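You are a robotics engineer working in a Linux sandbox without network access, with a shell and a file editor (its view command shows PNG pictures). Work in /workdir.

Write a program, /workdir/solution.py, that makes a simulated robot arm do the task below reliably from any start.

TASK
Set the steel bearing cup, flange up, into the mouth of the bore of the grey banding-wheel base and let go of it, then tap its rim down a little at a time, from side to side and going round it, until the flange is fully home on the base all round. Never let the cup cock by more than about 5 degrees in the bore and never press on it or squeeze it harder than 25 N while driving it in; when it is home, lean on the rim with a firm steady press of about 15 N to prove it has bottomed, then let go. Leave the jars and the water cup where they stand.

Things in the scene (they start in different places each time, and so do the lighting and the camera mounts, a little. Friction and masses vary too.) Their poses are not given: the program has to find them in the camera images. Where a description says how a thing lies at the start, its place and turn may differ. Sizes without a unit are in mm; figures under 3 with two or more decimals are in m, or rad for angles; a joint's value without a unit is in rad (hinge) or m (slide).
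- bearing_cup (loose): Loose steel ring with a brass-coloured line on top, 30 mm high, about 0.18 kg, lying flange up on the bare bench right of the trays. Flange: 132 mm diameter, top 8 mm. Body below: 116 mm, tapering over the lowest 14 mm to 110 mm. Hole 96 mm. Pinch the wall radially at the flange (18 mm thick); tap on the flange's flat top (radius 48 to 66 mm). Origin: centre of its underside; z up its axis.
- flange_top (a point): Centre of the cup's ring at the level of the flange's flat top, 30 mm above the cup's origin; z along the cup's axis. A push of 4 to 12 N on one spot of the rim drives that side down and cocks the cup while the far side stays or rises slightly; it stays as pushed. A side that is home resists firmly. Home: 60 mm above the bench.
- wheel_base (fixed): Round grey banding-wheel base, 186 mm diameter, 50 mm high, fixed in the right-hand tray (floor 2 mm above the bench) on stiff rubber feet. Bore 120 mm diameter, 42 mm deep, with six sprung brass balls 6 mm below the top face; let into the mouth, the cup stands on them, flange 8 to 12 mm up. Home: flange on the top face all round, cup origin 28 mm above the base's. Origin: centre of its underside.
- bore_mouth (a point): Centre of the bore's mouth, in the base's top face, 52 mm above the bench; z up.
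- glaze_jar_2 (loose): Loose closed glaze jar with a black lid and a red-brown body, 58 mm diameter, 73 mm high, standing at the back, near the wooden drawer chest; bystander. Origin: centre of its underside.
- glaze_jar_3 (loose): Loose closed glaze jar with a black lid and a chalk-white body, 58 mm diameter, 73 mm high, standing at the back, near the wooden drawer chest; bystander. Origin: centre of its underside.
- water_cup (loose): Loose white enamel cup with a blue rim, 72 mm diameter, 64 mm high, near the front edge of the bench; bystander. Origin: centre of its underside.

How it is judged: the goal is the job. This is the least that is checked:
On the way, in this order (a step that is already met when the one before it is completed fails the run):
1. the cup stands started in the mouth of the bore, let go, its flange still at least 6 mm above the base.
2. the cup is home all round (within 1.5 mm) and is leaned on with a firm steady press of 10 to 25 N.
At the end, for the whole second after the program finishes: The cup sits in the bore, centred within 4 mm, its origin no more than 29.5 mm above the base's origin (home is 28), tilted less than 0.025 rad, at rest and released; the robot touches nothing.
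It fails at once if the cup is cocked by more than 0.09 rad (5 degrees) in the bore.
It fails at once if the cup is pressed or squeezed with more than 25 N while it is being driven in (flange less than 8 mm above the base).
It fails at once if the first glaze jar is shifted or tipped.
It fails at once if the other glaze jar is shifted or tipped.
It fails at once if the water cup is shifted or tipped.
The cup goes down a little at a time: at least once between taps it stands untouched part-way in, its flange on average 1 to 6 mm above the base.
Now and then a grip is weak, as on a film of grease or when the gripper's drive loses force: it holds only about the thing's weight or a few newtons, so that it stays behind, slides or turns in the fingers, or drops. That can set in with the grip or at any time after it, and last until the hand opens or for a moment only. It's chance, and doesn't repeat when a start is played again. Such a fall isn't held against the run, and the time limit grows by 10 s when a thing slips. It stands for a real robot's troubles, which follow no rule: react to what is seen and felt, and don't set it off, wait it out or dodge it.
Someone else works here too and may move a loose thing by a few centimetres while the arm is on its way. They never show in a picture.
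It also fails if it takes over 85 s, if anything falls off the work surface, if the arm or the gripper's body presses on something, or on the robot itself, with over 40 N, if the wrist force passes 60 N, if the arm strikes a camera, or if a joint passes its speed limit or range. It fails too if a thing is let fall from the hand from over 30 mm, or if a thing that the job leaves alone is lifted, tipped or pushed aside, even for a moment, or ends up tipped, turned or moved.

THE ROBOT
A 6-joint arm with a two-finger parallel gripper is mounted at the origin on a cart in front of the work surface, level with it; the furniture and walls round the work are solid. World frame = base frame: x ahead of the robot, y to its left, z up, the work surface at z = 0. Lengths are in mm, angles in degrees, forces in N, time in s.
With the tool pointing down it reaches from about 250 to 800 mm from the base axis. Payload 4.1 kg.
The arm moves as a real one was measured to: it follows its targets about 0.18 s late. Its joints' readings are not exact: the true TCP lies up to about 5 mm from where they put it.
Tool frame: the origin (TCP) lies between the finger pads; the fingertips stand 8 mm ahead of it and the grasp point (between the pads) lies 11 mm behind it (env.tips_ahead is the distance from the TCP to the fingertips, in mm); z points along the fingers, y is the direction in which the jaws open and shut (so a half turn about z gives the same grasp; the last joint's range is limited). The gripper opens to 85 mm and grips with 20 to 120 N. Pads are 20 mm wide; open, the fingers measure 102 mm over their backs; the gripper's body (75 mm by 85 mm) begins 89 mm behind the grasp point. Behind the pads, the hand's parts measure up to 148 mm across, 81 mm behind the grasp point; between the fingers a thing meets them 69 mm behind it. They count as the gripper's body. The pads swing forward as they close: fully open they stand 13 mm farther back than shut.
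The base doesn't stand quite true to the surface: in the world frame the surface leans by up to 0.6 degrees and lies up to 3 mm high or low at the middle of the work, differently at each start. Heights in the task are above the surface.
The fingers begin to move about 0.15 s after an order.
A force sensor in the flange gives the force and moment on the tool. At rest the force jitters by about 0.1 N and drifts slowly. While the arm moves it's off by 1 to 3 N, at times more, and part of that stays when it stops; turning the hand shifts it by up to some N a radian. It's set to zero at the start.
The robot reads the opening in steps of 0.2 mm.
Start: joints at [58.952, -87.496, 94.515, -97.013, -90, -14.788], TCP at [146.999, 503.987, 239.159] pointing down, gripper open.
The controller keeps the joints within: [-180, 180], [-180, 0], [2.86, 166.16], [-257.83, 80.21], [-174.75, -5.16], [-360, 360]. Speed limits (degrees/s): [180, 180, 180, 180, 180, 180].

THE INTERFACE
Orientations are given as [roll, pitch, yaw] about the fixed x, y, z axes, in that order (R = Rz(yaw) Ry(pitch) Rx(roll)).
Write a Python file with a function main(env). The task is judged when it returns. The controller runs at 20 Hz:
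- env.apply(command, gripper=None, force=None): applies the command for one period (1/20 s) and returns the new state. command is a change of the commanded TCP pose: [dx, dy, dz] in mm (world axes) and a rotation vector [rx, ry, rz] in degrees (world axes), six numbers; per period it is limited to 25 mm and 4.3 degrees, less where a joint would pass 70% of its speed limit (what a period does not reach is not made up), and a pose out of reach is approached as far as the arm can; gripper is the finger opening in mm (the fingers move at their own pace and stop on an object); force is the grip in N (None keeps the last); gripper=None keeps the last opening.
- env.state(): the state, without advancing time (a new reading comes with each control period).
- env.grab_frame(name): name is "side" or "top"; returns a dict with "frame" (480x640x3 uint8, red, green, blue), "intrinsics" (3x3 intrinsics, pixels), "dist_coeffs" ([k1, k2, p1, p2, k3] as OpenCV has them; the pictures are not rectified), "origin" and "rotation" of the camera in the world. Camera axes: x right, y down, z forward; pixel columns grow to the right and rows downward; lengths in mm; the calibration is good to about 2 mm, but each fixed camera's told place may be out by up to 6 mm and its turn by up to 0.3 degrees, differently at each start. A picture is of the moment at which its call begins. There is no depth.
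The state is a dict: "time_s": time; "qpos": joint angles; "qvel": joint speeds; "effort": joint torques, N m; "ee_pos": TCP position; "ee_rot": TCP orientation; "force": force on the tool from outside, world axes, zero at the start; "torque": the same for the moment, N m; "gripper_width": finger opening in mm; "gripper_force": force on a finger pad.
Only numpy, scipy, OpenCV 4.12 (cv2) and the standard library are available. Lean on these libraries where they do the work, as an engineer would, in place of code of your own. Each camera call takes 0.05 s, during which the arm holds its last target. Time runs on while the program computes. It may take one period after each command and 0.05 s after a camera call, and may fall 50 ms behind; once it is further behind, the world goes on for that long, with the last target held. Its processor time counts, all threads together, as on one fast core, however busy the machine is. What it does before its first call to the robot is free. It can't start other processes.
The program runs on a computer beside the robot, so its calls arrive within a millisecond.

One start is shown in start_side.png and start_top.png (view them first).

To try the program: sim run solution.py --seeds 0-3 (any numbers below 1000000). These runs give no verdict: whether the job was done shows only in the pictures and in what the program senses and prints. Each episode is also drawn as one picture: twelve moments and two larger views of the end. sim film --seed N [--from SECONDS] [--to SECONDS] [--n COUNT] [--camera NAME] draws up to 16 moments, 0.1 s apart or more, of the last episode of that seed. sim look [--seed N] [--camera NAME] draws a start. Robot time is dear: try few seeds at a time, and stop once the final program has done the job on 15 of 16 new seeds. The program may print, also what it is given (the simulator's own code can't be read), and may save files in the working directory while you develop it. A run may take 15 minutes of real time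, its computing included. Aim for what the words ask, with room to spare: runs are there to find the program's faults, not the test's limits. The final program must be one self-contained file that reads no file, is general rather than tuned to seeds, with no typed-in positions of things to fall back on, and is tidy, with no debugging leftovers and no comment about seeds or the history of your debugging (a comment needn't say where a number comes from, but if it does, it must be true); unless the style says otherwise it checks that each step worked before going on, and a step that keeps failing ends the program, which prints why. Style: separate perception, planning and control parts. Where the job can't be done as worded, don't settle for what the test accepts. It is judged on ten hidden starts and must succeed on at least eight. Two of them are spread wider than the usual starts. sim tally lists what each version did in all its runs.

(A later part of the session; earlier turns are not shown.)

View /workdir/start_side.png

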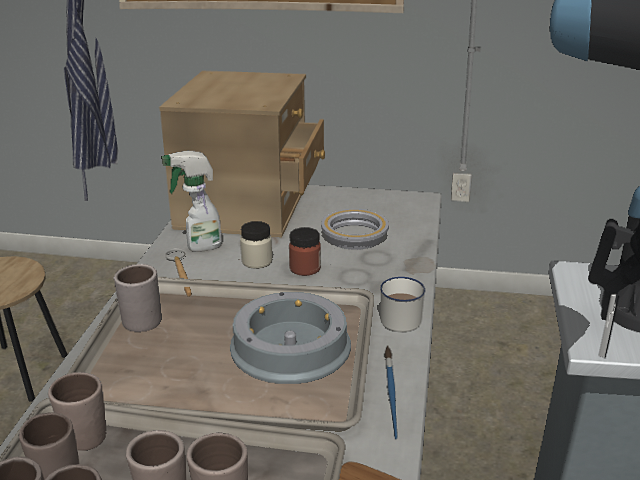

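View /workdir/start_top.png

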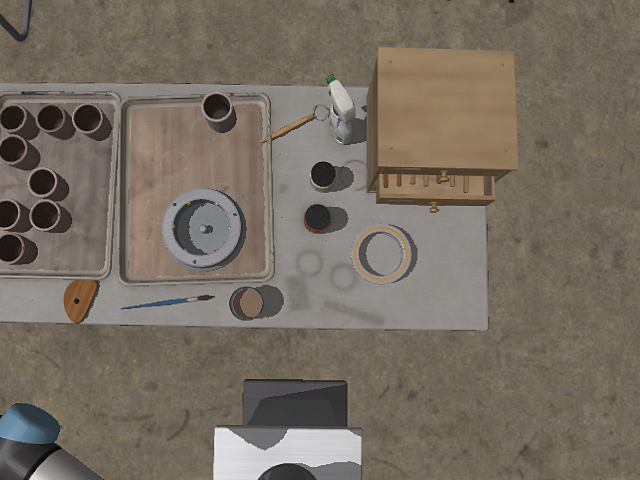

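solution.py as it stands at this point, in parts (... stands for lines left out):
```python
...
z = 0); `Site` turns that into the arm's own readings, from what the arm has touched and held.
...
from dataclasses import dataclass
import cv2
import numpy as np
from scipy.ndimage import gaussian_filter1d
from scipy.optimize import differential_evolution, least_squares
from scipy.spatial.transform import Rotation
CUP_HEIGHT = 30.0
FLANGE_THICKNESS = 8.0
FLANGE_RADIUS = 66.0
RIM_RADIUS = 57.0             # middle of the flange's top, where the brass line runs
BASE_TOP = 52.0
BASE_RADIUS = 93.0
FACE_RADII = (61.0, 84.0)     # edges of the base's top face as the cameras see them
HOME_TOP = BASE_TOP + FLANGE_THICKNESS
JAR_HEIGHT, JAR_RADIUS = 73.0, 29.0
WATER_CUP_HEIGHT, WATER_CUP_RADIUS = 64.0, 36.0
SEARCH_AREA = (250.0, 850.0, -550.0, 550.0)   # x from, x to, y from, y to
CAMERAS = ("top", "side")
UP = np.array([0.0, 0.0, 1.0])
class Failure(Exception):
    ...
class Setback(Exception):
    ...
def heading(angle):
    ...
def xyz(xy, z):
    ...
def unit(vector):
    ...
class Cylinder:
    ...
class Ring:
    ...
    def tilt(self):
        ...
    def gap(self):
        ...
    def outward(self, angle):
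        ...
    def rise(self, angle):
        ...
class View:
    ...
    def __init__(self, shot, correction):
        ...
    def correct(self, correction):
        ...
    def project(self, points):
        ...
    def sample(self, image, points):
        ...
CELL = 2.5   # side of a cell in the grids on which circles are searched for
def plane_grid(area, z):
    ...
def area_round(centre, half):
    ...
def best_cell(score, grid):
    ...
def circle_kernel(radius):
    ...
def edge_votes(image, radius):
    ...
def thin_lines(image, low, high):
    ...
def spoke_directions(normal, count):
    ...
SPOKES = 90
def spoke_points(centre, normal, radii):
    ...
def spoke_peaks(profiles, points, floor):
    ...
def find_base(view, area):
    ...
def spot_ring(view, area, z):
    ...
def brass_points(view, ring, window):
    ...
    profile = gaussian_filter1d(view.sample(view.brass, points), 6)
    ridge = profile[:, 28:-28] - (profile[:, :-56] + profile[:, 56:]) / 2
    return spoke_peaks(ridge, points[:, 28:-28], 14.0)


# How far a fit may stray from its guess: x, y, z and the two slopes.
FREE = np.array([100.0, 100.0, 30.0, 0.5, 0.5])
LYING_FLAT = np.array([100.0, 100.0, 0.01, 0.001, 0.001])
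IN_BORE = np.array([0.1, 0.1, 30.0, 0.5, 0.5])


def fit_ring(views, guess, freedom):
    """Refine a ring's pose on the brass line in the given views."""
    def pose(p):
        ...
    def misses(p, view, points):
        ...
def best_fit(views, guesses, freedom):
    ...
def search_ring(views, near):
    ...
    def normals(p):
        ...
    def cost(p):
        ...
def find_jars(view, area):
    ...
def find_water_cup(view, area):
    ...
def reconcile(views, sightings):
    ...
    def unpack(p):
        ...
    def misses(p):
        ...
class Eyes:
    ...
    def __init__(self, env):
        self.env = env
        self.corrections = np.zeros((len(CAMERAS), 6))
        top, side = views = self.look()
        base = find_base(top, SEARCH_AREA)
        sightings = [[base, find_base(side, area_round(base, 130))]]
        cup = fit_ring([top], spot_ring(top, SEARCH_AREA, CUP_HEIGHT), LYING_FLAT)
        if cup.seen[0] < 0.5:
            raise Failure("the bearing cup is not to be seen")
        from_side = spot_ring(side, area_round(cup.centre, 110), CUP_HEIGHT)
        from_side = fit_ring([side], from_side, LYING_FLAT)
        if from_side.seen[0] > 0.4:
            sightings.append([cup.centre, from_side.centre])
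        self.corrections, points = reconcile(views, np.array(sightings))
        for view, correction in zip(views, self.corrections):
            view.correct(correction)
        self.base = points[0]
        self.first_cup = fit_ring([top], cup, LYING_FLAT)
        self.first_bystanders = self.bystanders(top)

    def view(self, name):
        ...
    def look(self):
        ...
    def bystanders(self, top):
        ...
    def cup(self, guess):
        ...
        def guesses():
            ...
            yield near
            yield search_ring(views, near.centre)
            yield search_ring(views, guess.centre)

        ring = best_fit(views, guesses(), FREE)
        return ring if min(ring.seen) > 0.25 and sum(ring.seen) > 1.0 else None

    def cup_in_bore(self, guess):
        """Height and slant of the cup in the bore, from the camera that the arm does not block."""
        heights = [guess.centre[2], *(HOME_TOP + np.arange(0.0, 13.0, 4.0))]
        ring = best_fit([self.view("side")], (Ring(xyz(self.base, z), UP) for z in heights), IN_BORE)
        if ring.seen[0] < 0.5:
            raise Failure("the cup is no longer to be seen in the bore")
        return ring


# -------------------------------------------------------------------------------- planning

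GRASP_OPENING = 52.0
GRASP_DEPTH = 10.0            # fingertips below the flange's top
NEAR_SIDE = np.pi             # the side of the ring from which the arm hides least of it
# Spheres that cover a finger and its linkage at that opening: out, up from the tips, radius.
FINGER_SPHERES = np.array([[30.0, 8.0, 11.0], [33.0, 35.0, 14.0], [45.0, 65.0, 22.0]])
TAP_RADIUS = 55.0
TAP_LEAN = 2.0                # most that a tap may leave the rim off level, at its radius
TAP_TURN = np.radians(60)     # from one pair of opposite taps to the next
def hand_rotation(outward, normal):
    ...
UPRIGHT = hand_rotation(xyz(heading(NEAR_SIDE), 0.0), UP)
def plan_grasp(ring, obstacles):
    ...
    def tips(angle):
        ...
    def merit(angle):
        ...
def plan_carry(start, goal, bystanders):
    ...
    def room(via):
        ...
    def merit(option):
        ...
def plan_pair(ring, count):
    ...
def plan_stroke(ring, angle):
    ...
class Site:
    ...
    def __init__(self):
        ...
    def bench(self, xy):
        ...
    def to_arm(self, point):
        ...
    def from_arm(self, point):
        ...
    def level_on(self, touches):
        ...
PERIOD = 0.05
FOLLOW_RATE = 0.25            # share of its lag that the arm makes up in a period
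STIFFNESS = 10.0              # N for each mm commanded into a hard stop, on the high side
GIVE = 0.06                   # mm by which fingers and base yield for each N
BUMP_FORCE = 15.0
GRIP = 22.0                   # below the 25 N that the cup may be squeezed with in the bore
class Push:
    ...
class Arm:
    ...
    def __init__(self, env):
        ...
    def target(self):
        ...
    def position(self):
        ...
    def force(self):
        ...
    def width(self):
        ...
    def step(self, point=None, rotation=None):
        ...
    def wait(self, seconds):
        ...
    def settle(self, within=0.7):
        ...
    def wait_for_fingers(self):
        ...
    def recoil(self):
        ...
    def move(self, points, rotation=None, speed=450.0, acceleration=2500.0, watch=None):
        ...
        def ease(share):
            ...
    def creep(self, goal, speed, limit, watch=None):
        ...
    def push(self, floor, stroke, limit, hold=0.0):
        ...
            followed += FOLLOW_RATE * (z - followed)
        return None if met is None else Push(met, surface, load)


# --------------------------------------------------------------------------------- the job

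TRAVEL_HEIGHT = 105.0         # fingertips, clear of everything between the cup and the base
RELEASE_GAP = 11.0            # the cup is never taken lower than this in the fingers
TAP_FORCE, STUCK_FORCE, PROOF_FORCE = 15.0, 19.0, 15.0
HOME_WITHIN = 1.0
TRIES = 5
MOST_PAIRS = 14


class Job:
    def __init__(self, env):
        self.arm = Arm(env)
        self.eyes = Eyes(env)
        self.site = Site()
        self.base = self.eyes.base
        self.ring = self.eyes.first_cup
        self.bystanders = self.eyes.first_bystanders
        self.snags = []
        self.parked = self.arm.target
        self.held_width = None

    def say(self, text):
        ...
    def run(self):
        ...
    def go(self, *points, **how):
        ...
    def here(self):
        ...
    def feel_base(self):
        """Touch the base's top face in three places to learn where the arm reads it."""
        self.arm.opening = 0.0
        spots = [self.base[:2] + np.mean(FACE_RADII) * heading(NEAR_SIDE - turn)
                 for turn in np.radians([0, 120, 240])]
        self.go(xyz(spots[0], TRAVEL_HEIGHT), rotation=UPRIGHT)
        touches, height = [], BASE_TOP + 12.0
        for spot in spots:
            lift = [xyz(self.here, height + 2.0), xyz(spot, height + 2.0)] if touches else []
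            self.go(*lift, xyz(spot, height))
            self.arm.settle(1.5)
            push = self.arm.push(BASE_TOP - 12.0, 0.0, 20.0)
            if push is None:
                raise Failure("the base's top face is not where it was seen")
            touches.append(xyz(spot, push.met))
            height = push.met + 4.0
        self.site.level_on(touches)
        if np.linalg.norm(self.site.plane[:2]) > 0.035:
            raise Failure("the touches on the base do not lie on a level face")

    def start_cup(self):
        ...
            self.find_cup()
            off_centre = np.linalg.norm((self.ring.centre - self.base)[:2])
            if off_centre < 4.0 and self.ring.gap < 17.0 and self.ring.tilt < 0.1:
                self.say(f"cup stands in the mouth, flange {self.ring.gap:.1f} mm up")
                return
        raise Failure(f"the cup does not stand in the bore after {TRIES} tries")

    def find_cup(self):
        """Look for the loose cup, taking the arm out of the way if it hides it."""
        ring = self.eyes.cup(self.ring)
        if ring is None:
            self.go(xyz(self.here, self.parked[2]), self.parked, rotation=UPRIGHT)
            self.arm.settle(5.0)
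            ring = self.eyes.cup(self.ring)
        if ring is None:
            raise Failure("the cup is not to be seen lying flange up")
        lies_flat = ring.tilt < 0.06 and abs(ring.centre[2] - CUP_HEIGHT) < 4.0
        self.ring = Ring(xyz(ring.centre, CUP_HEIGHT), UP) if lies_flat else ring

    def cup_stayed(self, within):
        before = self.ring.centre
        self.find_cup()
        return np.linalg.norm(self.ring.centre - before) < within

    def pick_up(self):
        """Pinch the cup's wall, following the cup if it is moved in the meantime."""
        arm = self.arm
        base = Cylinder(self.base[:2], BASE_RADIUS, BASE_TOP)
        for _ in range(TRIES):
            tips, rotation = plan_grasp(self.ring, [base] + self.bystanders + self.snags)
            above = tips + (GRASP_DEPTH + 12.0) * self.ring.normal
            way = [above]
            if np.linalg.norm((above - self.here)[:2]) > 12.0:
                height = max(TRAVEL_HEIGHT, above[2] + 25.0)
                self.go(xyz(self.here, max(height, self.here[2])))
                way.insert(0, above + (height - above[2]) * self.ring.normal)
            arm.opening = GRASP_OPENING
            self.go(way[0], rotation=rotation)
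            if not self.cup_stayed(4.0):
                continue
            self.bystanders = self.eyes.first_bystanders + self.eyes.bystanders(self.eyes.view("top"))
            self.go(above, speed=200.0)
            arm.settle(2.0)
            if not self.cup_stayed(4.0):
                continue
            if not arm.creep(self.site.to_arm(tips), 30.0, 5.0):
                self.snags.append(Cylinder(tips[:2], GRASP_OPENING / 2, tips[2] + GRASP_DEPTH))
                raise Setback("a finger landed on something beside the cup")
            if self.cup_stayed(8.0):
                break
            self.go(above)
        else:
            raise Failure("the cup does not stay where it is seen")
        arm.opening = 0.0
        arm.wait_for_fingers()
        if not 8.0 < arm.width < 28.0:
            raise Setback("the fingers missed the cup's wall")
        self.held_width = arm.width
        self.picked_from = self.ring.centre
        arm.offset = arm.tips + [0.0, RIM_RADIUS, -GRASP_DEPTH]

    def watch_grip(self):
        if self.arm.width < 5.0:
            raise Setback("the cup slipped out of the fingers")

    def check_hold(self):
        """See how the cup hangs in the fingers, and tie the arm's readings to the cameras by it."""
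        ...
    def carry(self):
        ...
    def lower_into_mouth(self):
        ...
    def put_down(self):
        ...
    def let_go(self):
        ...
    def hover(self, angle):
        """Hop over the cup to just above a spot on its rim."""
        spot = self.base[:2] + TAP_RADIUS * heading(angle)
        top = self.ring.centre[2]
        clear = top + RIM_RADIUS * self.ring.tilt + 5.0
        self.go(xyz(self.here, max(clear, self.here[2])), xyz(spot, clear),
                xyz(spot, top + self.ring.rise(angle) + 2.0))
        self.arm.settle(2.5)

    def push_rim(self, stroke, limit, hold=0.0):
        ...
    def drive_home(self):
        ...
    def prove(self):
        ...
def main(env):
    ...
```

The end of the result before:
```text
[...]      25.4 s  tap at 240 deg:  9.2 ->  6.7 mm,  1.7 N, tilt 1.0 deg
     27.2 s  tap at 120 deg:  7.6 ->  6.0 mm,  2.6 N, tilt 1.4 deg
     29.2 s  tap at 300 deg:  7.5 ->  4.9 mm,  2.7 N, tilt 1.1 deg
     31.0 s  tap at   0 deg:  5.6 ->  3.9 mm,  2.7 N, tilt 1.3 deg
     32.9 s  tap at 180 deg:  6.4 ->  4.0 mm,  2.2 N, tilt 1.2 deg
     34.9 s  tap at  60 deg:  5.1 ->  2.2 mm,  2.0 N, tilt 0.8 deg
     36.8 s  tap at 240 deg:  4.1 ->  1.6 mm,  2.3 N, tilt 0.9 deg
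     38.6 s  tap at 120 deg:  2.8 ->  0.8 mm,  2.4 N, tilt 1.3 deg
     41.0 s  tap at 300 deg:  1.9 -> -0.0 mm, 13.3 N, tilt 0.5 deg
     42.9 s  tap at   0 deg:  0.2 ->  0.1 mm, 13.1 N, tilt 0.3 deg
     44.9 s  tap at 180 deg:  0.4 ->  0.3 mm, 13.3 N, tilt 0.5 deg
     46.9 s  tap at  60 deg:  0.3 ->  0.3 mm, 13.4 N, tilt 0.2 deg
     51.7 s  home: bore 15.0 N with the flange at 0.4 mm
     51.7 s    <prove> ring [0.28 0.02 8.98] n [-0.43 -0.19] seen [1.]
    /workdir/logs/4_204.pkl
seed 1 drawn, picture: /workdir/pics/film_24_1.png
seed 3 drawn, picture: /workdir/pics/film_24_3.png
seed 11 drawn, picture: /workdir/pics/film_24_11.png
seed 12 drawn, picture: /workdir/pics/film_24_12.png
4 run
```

```bash
cd /workdir; cat > v2.py <<'E'
import pickle,sys,cv2,numpy as np
log,sh=pickle.load(open(sys.argv[1],'rb')); t0,t1=map(float,sys.argv[2:4])
P=[(sh[i],sh[i+1]) for i in range(len(sh)-1) if sh[i][1]=='top' and sh[i+1][1]=='side' and t0<=sh[i][0]<=t1][:8]
ims=[]
for a,b in P:
    im=np.vstack([a[2]['frame'][80:360,90:500],b[2]['frame'][120:420,90:500]]).copy(); cv2.putText(im,'%.1f'%a[0],(5,20),0,.7,(255,255,0),2); ims.append(im)
while len(ims)>4 and len(ims)%4: ims.append(0*im)
cv2.imwrite(sys.argv[4],np.vstack([np.hstack(ims[i:i+4]) for i in range(0,len(ims),4)])[...,::-1])
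E
python3 v2.py logs/6_38.pkl 5 21 m.png; python3 v2.py logs/5_868.pkl 9 13 z.png; python3 - <<'E'
import pickle,numpy as np
np.set_printoptions(suppress=True,precision=2,linewidth=170)
log,sh=pickle.load(open('/workdir/logs/5_868.pkl','rb'))
for c,g,f,s in log:
    if 10.3<s['time_s']<12: print('%.2f'%s['time_s'],s['ee_pos'],s['force'],s['torque'],s['gripper_width'].__round__(1),round(s['gripper_force'],1))
E
```

View /workdir/m.png

View /workdir/z.png

```text
10.32 [487.57 -53.85  35.96] [2.08 1.05 0.8 ] [-0.   -0.01 -0.02] 52.0 0.0
10.38 [487.57 -53.85  34.5 ] [2.03 1.5  0.5 ] [ 0.   -0.02 -0.02] 52.0 0.0
10.43 [487.54 -53.84  33.2 ] [1.69 1.62 0.61] [ 0.01 -0.04 -0.02] 52.0 0.0
10.47 [487.51 -53.83  32.27] [2.1  1.67 0.27] [ 0.01 -0.02 -0.02] 52.0 0.0
10.62 [487.53 -53.83  31.12] [2.09 1.75 0.1 ] [-0.01 -0.01 -0.01] 52.0 0.0
10.68 [487.54 -53.84  31.  ] [1.73 1.78 0.35] [ 0.   -0.02 -0.03] 52.0 0.0
10.72 [487.55 -53.84  30.94] [1.83 1.66 0.11] [ 0.01 -0.01 -0.02] 52.0 0.0
10.78 [487.55 -53.84  30.89] [1.91 1.73 0.12] [ 0.   -0.02 -0.02] 46.1 0.0
10.82 [487.55 -53.85  30.87] [1.68 1.81 0.16] [-0.   -0.06 -0.02] 38.6 0.1
10.88 [487.71 -53.89  30.95] [3.17 1.71 1.47] [-0.05 -0.4  -0.04] 31.1 0.5
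10.93 [487.8  -53.91  31.01] [3.66 1.61 1.74] [-0.02 -0.5  -0.04] 23.6 0.7
10.97 [487.82 -54.04  31.1 ] [2.91 0.71 4.59] [-0.31 -0.3  -0.05] 18.3 18.9
11.03 [487.83 -53.99  31.12] [2.04 2.31 4.18] [-0.01 -0.   -0.03] 17.9 19.4
11.07 [487.81 -53.95  31.12] [1.79 1.97 4.31] [ 0.07  0.02 -0.02] 17.9 19.5
11.12 [487.81 -53.93  31.11] [1.93 2.14 4.27] [ 0.08  0.01 -0.04] 17.9 19.5
11.18 [487.81 -53.93  31.12] [1.9  2.   4.07] [ 0.08 -0.01 -0.03] 17.9 19.5
11.22 [487.74 -53.89  31.23] [2.62 1.6  1.32] [-0.04 -0.26 -0.03] 17.9 19.5
11.28 [487.55 -53.85  31.83] [ 1.89  1.92 -1.64] [-0.07 -0.02 -0.03] 17.9 19.6
11.32 [487.35 -53.79  33.5 ] [ 1.81  2.28 -2.2 ] [-0.07  0.02 -0.03] 17.7 19.7
11.38 [487.3  -53.78  36.62] [ 2.36  1.67 -2.18] [-0.14  0.07 -0.05] 17.7 20.0
11.43 [487.3  -53.79  41.12] [ 1.73  1.12 -3.94] [-0.07  0.1  -0.02] 16.9 20.4
11.47 [487.34 -53.75  46.8 ] [ 2.15  0.51 -3.58] [-0.18  0.07 -0.08] 16.7 22.0
11.53 [487.48 -53.83  53.46] [ 1.74  0.58 -3.55] [ 0.02  0.11 -0.02] 16.7 21.6
11.57 [487.58 -53.87  60.65] [ 1.2   1.42 -2.39] [-0.03  0.07 -0.01] 16.7 21.6
11.62 [487.67 -53.9   68.  ] [ 1.19  0.83 -2.33] [-0.02  0.08 -0.03] 16.7 21.6
11.68 [487.75 -53.93  75.09] [ 1.06  0.59 -2.56] [-0.03  0.08 -0.01] 16.7 21.6
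11.72 [487.79 -53.94  81.47] [ 1.27  0.54 -1.32] [-0.02  0.09 -0.02] 16.7 21.6
11.78 [487.82 -53.95  86.71] [ 1.57  1.7  -1.64] [-0.02  0.08 -0.02] 16.7 21.6
11.82 [487.79 -53.93  90.5 ] [ 1.71  1.67 -1.12] [-0.02  0.07 -0.02] 16.7 21.6
11.88 [487.72 -53.9   92.93] [ 1.2   1.36 -1.23] [-0.03  0.08 -0.02] 16.7 21.6
11.93 [487.63 -53.87  94.42] [ 1.96  1.41 -1.53] [-0.02  0.07 -0.04] 16.7 21.6
11.97 [487.56 -53.85  95.29] [ 1.78  0.85 -1.83] [-0.02  0.08 -0.02] 16.7 21.6
```

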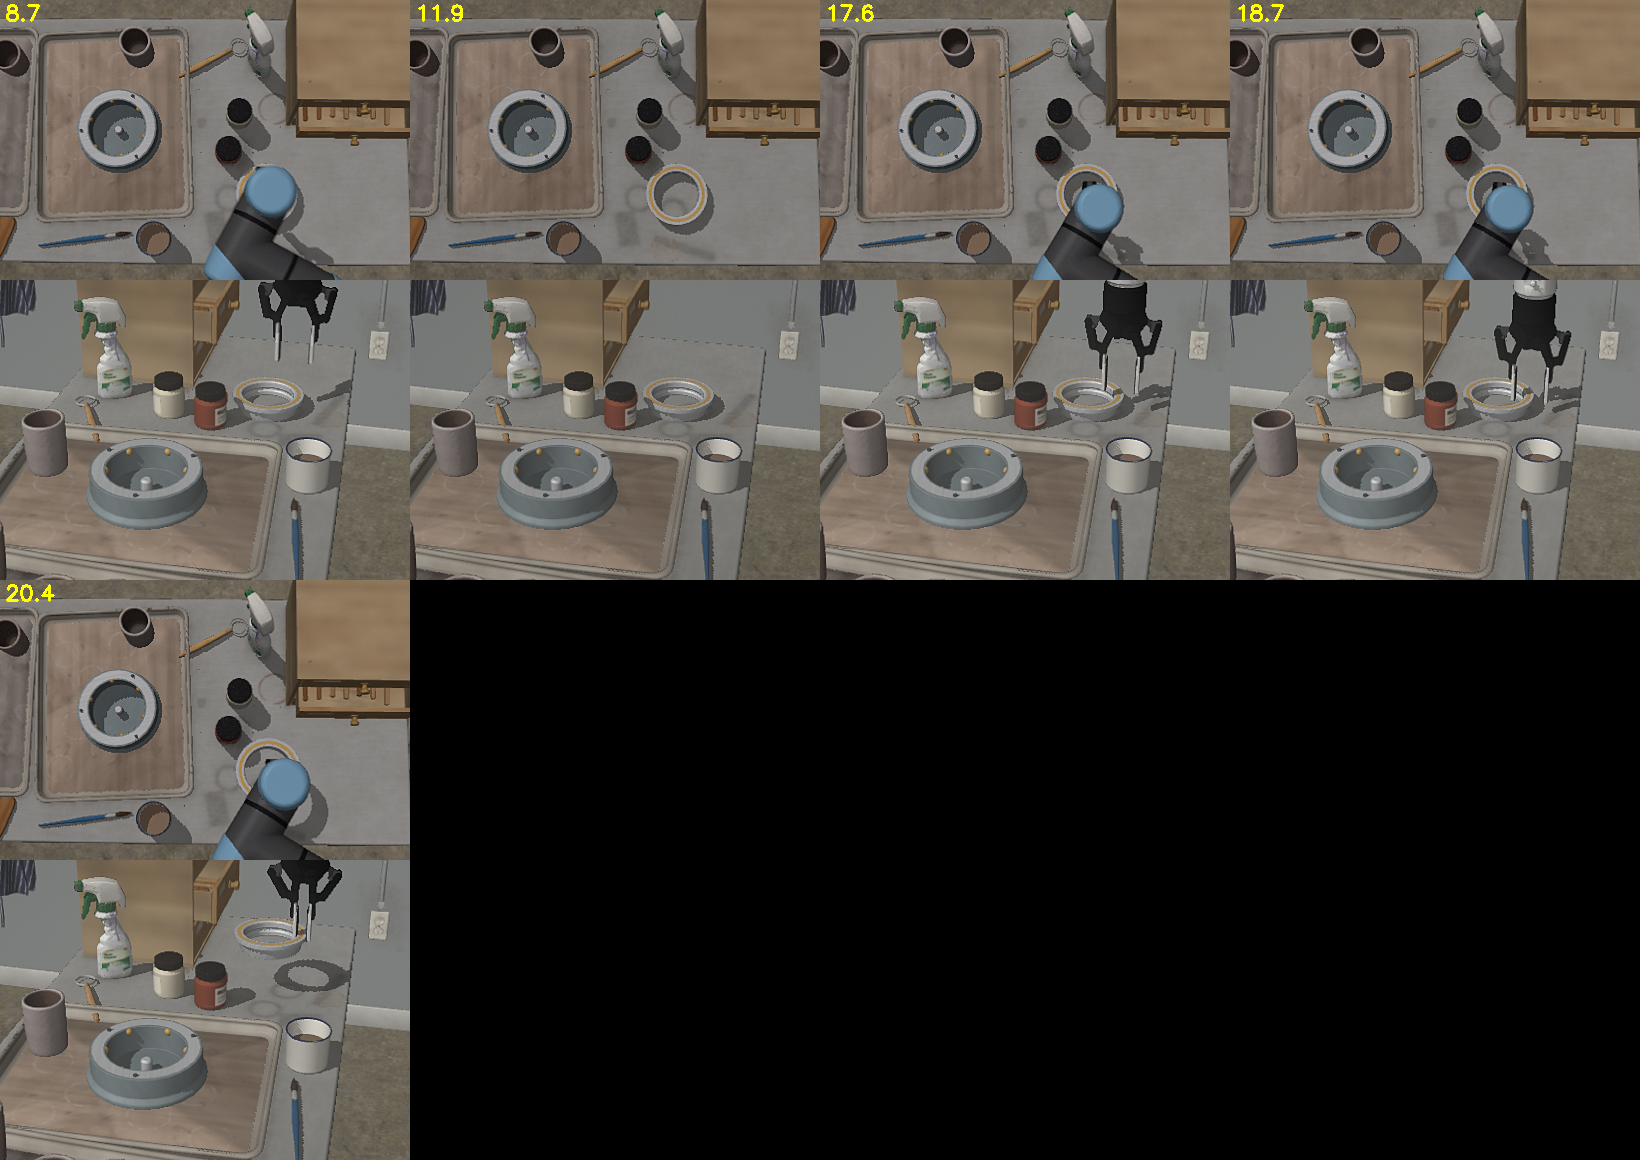

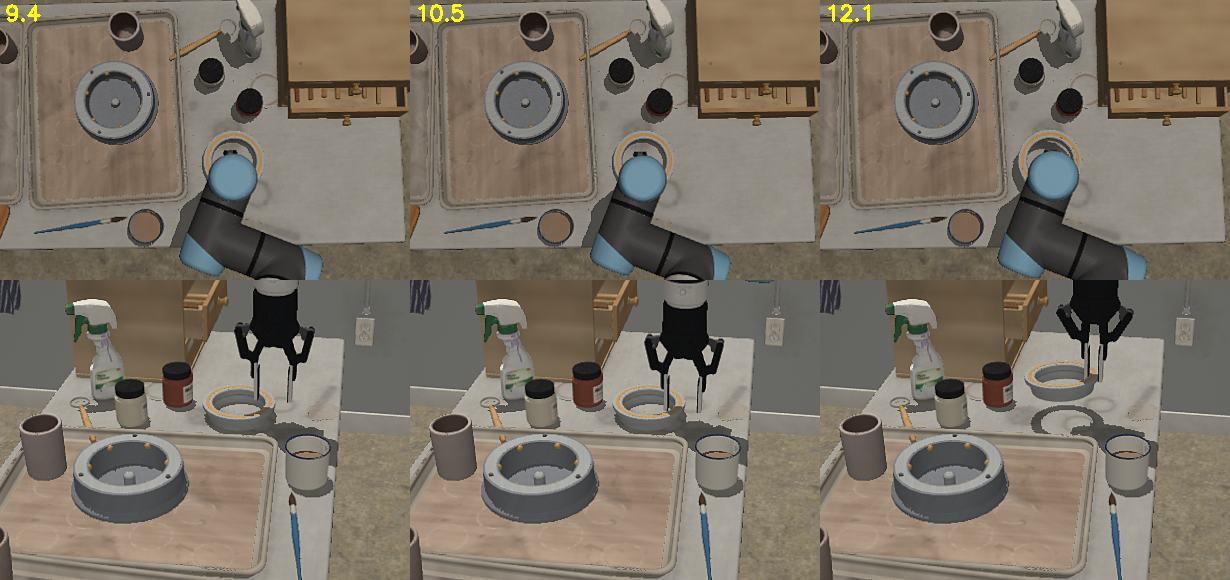

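```bash
cd /workdir; python3 - <<'E'
s=open('solution.py').read()
def R(a,b):
    global s
    assert s.count(a)==1,(a,s.count(a)); s=s.replace(a,b)
s=s.replace('LYING_FLAT','SLIDING')
R('GRASP_DEPTH = 10.0','GRASP_DEPTH = 13.0')
R('''    def cup_in_bore(self, guess):''','''    def follow_cup(self, ring):
        """The cup where it lay or slid to, for which one view is enough; None if it is hidden."""
        views = self.look()

        def guesses():
            yield ring
            for view in views:
                near = spot_ring(view, area_round(ring.centre, 150), ring.centre[2])
                yield Ring(near.centre, ring.normal)

        found = best_fit(views, guesses(), SLIDING)
        return found if max(found.seen) > 0.5 else None

    def cup_in_bore(self, guess):''')
a=s.index('    def find_cup(self):'); b=s.index('        arm.opening = 0.0\n        arm.wait_for_fingers()\n        if not 8.0')
s=s[:a]+'''    def find_cup(self):
        """Look for the loose cup, taking the arm out of the way if it hides it."""
        ring = self.eyes.cup(self.ring)
        if ring is None:
            height = max(self.here[2], LOOKOUT_HEIGHT)
            self.go(xyz(self.here, height), xyz(LOOKOUT_REACH * unit(self.base[:2]), height),
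                    rotation=UPRIGHT)
            self.arm.settle(5.0)
            ring = self.eyes.cup(self.ring)
        if ring is None:
            raise Failure("the cup is not to be seen lying flange up")
        lies_flat = ring.tilt < 0.06 and abs(ring.centre[2] - CUP_HEIGHT) < 4.0
        self.ring = Ring(xyz(ring.centre, CUP_HEIGHT), UP) if lies_flat else ring

    def follow_cup(self):
        """Bring the cup's place up to date; returns how far it has moved."""
        before, ring = self.ring, self.eyes.follow_cup(self.ring)
        if ring is None:
            raise Setback("the cup is no longer where it was seen")
        self.ring = Ring(ring.centre, before.normal)
        return np.linalg.norm(ring.centre - before.centre)

    def approach(self, above, rotation):
        """Bring the open fingers over the rim, from on high unless they are nearly there."""
        self.arm.opening = GRASP_OPENING
        if np.linalg.norm(above - self.here) > 12.0:
            height = max(TRAVEL_HEIGHT, above[2] + 25.0)
            self.go(xyz(self.here, max(height, self.here[2])),
                    above + (height - above[2]) * self.ring.normal, rotation=rotation)
        self.go(above, rotation=rotation, speed=200.0)
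        self.arm.settle(2.0)

    def straddle_wall(self):
        """Put a finger each side of the cup's wall, following the cup if it is moved meanwhile."""
        base = Cylinder(self.base[:2], BASE_RADIUS, BASE_TOP)
        for _ in range(TRIES):
            tips, rotation = plan_grasp(self.ring, [base] + self.bystanders + self.snags)
            above = tips + (GRASP_DEPTH + 12.0) * self.ring.normal
            self.approach(above, rotation)
            self.bystanders = self.eyes.first_bystanders + self.eyes.bystanders(self.eyes.view("top"))
            if self.follow_cup() > 3.0:
                continue
            clear = self.arm.creep(self.site.to_arm(tips), 30.0, 5.0)
            stayed = self.follow_cup() < 5.0
            if clear and stayed:
                return
            if stayed:
                self.snags.append(Cylinder(tips[:2], GRASP_OPENING / 2, tips[2] + GRASP_DEPTH))
            self.go(above)
        raise Failure("the fingers cannot get at the cup's wall")

    def pick_up(self):
        arm = self.arm
        self.straddle_wall()
'''+s[b:]
R("        self.parked = self.arm.target\n","")
R("RELEASE_GAP = 11.0","LOOKOUT_REACH, LOOKOUT_HEIGHT = 320.0, 140.0   # drawn in, the arm hides nothing on the bench\nRELEASE_GAP = 11.0")
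R("self.ring.rise(angle) + 2.0))","self.ring.rise(angle) + 2.5))")
open('solution.py','w').write(s)
E
cat solution.py hooks.py > dev.py; sim run dev.py --seeds 1,11,16-21 > out.txt; grep -v "tap at" out.txt; grep -o "tilt.*" out.txt | sort | tail -3
```

```text
seed 1: ran (57.02 s, 0.32 s of it while the program computed)
  peaks (forces smoothed over 0.04 s; joint_speed as a share of its limit): {'wrist_N': 16.08, 'joint_speed': 0.35}
  printed:
      7.0 s    <feel_base> slope [-0.35  0.11] z 2.4
     11.0 s    <pick_up> w 18.1
     11.9 s    <check_hold> ring [-138.94 -246.79   38.03] n [ 4.12 -5.13] seen [0.63 0.97] shift [ 6.13 -8.73] off [ 0.   57.    0.97] w 16.9 gf 21.5
     13.6 s    <check_hold> ring [-0.55 -2.01 45.54] n [ 4.37 -4.98] seen [0.6  0.83] shift [ 6.67 -6.72] off [ 0.   57.   -0.57] w 16.9 gf 21.5
     14.2 s    <check_hold> ring [-0.08  0.69 35.69] n [ 0.39 -0.45] seen [0.78 0.82] shift [ 6.76 -7.41] off [-0.06 57.05 -1.25] w 16.9 gf 21.5
     15.8 s    <lower_into_mouth> gap 11.0
     16.6 s  cup stands in the mouth, flange 12.6 mm up
     16.6 s    <start_cup> ring [ 0.45  0.94 20.65] n [-0.76  0.33] seen [0.73 0.87]
     55.6 s  home: bore 14.9 N with the flange at 0.4 mm
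     55.6 s    <prove> ring [0.63 0.01 9.1 ] n [ 0.69 -0.95] seen [0.99]
    /workdir/logs/8_868.pkl
seed 11: ran (57.63 s, 0.18 s of it while the program computed)
  peaks (forces smoothed over 0.04 s; joint_speed as a share of its limit): {'wrist_N': 15.8, 'joint_speed': 0.33}
  printed:
      7.1 s    <feel_base> slope [ 0.89 -0.22] z 0.2
     11.2 s    <pick_up> w 16.7
     12.2 s    <check_hold> ring [-137.66 -319.13   62.63] n [ 1.29 -0.72] seen [0.6  0.96] shift [ 1.54 -2.02] off [ 0.   57.   -2.63] w 16.5 gf 20.0
     14.5 s    <check_hold> ring [-0.64 -2.51 65.65] n [ 1.47 -0.52] seen [0.6  0.92] shift [2.17 0.49] off [ 0.   57.   -3.29] w 16.5 gf 19.9
     15.3 s    <check_hold> ring [ 0.01  0.39 35.94] n [ 1.6  -0.55] seen [0.6  0.92] shift [2.16 0.1 ] off [ 0.   57.   -4.22] w 16.5 gf 19.9
     16.8 s    <lower_into_mouth> gap 11.0
     17.7 s  cup stands in the mouth, flange 11.9 mm up
     17.7 s    <start_cup> ring [ 0.77  1.38 19.89] n [ 0.83 -0.42] seen [0.58 0.96]
     56.2 s  home: bore 15.0 N with the flange at 0.4 mm
     56.2 s    <prove> ring [0.87 0.02 7.63] n [-0.08 -0.26] seen [1.]
    /workdir/logs/9_38.pkl
seed 16: ran (59.13 s, 0.23 s of it while the program computed)
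  peaks (forces smoothed over 0.04 s; joint_speed as a share of its limit): {'wrist_N': 16.14, 'joint_speed': 0.33}; upsets: ['bearing_cup was moved 20 mm at 7.3 s']
  printed:
      6.6 s    <feel_base> slope [ 0.46 -0.03] z 5.0
     12.1 s    <pick_up> w 16.4
     13.0 s    <check_hold> ring [-110.66 -309.04   39.31] n [ 3.37 -0.61] seen [0.61 0.96] shift [ 2.62 -0.25] off [ 0.   57.   -0.31] w 16.4 gf 22.1
     14.9 s    <check_hold> ring [-0.24 -1.28 46.59] n [ 3.61 -0.45] seen [0.62 0.93] shift [2.86 1.03] off [ 0.   57.   -2.89] w 16.4 gf 22.1
     15.5 s    <check_hold> ring [ 0.12  0.63 35.49] n [ 0.2  -0.07] seen [0.68 0.94] shift [2.73 0.4 ] off [-0.   57.03 -3.38] w 16.4 gf 22.2
     17.0 s    <lower_into_mouth> gap 12.2
     17.9 s  cup stands in the mouth, flange 12.9 mm up
     17.9 s    <start_cup> ring [ 0.06  0.7  20.93] n [-0.58 -0.23] seen [0.7  0.97]
     57.7 s  home: bore 15.0 N with the flange at 0.4 mm
     57.7 s    <prove> ring [0.63 0.01 9.16] n [-0.09 -0.39] seen [1.]
    /workdir/logs/10_691.pkl
seed 17: ran (53.93 s, 0.23 s of it while the program computed)
  peaks (forces smoothed over 0.04 s; joint_speed as a share of its limit): {'wrist_N': 16.07, 'joint_speed': 0.34}
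  printed:
      6.3 s    <feel_base> slope [0.73 0.94] z 7.0
     10.6 s    <pick_up> w 16.9
     11.5 s    <check_hold> ring [-184.54 -344.32   42.41] n [ 0.78 -0.67] seen [0.71 0.97] shift [6.52 1.51] off [ 0.   57.   -3.41] w 16.9 gf 22.7
     13.6 s    <check_hold> ring [ 0.78 -3.45 45.68] n [ 1.14 -0.22] seen [0.68 0.93] shift [5.74 4.95] off [ 0.   57.   -5.09] w 16.9 gf 22.7
     14.2 s    <check_hold> ring [ 0.17  0.27 35.71] n [ 1.08 -0.28] seen [0.68 0.92] shift [5.57 4.69] off [ 0.  57.  -5.8] w 16.9 gf 22.7
     15.8 s    <lower_into_mouth> gap 11.8
     16.6 s  cup stands in the mouth, flange 12.2 mm up
     16.6 s    <start_cup> ring [ 0.06  0.43 20.24] n [ 0.54 -0.4 ] seen [0.62 0.96]
     52.5 s  home: bore 14.9 N with the flange at 0.4 mm
     52.5 s    <prove> ring [0.5  0.02 9.11] n [-0.08 -0.38] seen [1.]
    /workdir/logs/7_225.pkl
seed 18: ran (59.12 s, 0.22 s of it while the program computed)
  peaks (forces smoothed over 0.04 s; joint_speed as a share of its limit): {'wrist_N': 16.2, 'joint_speed': 0.34}; upsets: ['bearing_cup was moved 35 mm at 7.4 s']
  printed:
      6.4 s    <feel_base> slope [1.29 0.32] z 6.1
     12.1 s    <pick_up> w 16.9
     13.0 s    <check_hold> ring [-108.13 -333.02   41.63] n [ 1.27 -1.32] seen [0.6  0.96] shift [ 1.69 -4.69] off [-0.   57.   -2.63] w 16.5 gf 20.0
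     15.0 s    <check_hold> ring [-0.06 -3.45 46.39] n [ 1.65 -0.95] seen [0.66 0.93] shift [ 1.75 -1.25] off [-0.   57.   -5.02] w 16.5 gf 20.0
     15.6 s    <check_hold> ring [ 0.04  0.49 35.49] n [ 0.02 -0.12] seen [0.71 0.93] shift [ 1.71 -1.73] off [-0.01 57.01 -5.51] w 16.5 gf 20.0
     17.1 s    <lower_into_mouth> gap 12.2
     17.9 s  cup stands in the mouth, flange 13.3 mm up
     17.9 s    <start_cup> ring [-0.33  1.47 21.32] n [-1.    0.63] seen [0.68 0.96]
     57.7 s  home: bore 15.0 N with the flange at 0.4 mm
     57.7 s    <prove> ring [0.37 0.02 9.34] n [-0.4  -0.51] seen [1.]
    /workdir/logs/12_659.pkl
seed 19: ran (62.67 s, 0.17 s of it while the program computed)
  peaks (forces smoothed over 0.04 s; joint_speed as a share of its limit): {'wrist_N': 15.91, 'joint_speed': 0.33}
  printed:
      6.5 s    <feel_base> slope [0.95 0.7 ] z 5.3
     10.5 s    <pick_up> w 16.5
     11.4 s    <check_hold> ring [ -81.12 -311.7    42.6 ] n [ 0.28 -0.75] seen [0.62 0.97] shift [-2.72 -4.17] off [ 0.  57.  -3.6] w 16.5 gf 21.2
     13.2 s    <check_hold> ring [-0.44 -2.94 46.54] n [ 0.62 -0.52] seen [0.67 0.93] shift [-2.28 -1.23] off [ 0.   57.   -6.15] w 16.5 gf 21.2
     13.8 s    <check_hold> ring [-0.02  0.65 35.67] n [ 0.54 -0.62] seen [0.63 0.93] shift [-2.26 -1.88] off [ 0.   57.   -6.82] w 16.5 gf 21.2
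     15.3 s    <lower_into_mouth> gap 13.6
     16.1 s  cup stands in the mouth, flange 13.8 mm up
     16.1 s    <start_cup> ring [-0.1   1.19 21.78] n [-0.08 -0.17] seen [0.57 0.97]
     61.3 s  home: bore 15.0 N with the flange at 0.3 mm
     61.3 s    <prove> ring [0.28 0.02 9.32] n [-0.26 -0.6 ] seen [1.]
    /workdir/logs/14_892.pkl
seed 20: ran (56.6 s, 0.2 s of it while the program computed)
  peaks (forces smoothed over 0.04 s; joint_speed as a share of its limit): {'wrist_N': 16.38, 'joint_speed': 0.33}; upsets: ['bearing_cup was moved 26 mm at 7.3 s']
  printed:
      6.6 s    <feel_base> slope [ 1.15 -0.59] z 2.6
     12.1 s    <pick_up> w 16.7
     13.0 s    <check_hold> ring [ -62.88 -354.89   42.65] n [0.41 0.03] seen [0.6  0.96] shift [0.87 0.26] off [-0.   57.   -3.65] w 16.7 gf 24.1
     15.2 s    <check_hold> ring [-0.68 -0.75 44.51] n [0.8 0.1] seen [0.69 0.93] shift [1.55 1.  ] off [-0.   57.   -4.16] w 16.7 gf 24.1
     15.8 s    <check_hold> ring [-0.07  0.45 35.74] n [0.82 0.06] seen [0.69 0.93] shift [1.62 0.55] off [-0.  57.  -4.9] w 16.7 gf 24.1
     17.3 s    <lower_into_mouth> gap 11.0
     18.2 s  cup stands in the mouth, flange 11.6 mm up
     18.2 s    <start_cup> ring [ 0.03 -0.45 19.6 ] n [-0.02 -0.03] seen [0.69 0.97]
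     55.2 s  home: bore 15.0 N with the flange at 0.4 mm
     55.2 s    <prove> ring [0.57 0.01 8.94] n [-0.35 -0.27] seen [1.]
    /workdir/logs/11_566.pkl
seed 21: ran (55.43 s, 0.17 s of it while the program computed)
  peaks (forces smoothed over 0.04 s; joint_speed as a share of its limit): {'wrist_N': 16.4, 'joint_speed': 0.34}
  printed:
      6.7 s    <feel_base> slope [-0.47 -0.36] z 3.6
     10.7 s    <pick_up> w 18.1
     11.7 s    <check_hold> ring [-100.09 -315.92   57.61] n [ 5.41 -6.93] seen [0.63 0.9 ] shift [ 5.13 -6.64] off [ 0.   57.    2.39] w 17.1 gf 21.4
     14.0 s    <check_hold> ring [-0.61 -0.52 65.73] n [ 5.64 -6.71] seen [0.66 0.96] shift [ 5.73 -6.11] off [ 0.   57.    1.67] w 17.1 gf 21.4
     14.7 s    <check_hold> ring [-0.21  0.89 36.02] n [ 0.26 -0.49] seen [0.82 0.91] shift [ 5.94 -7.01] off [-0.12 57.1   0.66] w 17.1 gf 21.3
     15.0 s    <check_hold> ring [-0.02  0.51 35.14] n [ 0.13 -0.35] seen [0.82 0.93] shift [ 5.96 -7.52] off [-0.14 57.11  0.52] w 17.1 gf 21.3
     16.6 s    <lower_into_mouth> gap 11.8
     17.4 s  cup stands in the mouth, flange 12.1 mm up
     17.4 s    <start_cup> ring [ 0.23  0.44 20.12] n [-0.5  -0.24] seen [0.77 0.98]
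     54.0 s  home: bore 15.0 N with the flange at 0.3 mm
     54.0 s    <prove> ring [0.6  0.01 8.75] n [ 0.68 -0.55] seen [1.]
    /workdir/logs/13_384.pkl
seed 1 drawn, picture: /workdir/pics/film_32_1.png
seed 11 drawn, picture: /workdir/pics/film_32_11.png
seed 16 drawn, picture: /workdir/pics/film_32_16.png
seed 17 drawn, picture: /workdir/pics/film_32_17.png
seed 18 drawn, picture: /workdir/pics/film_32_18.png
seed 19 drawn, picture: /workdir/pics/film_32_19.png
seed 20 drawn, picture: /workdir/pics/film_32_20.png
seed 21 drawn, picture: /workdir/pics/film_32_21.png
8 run
tilt 1.8 deg
tilt 1.8 deg
tilt 2.3 deg
```

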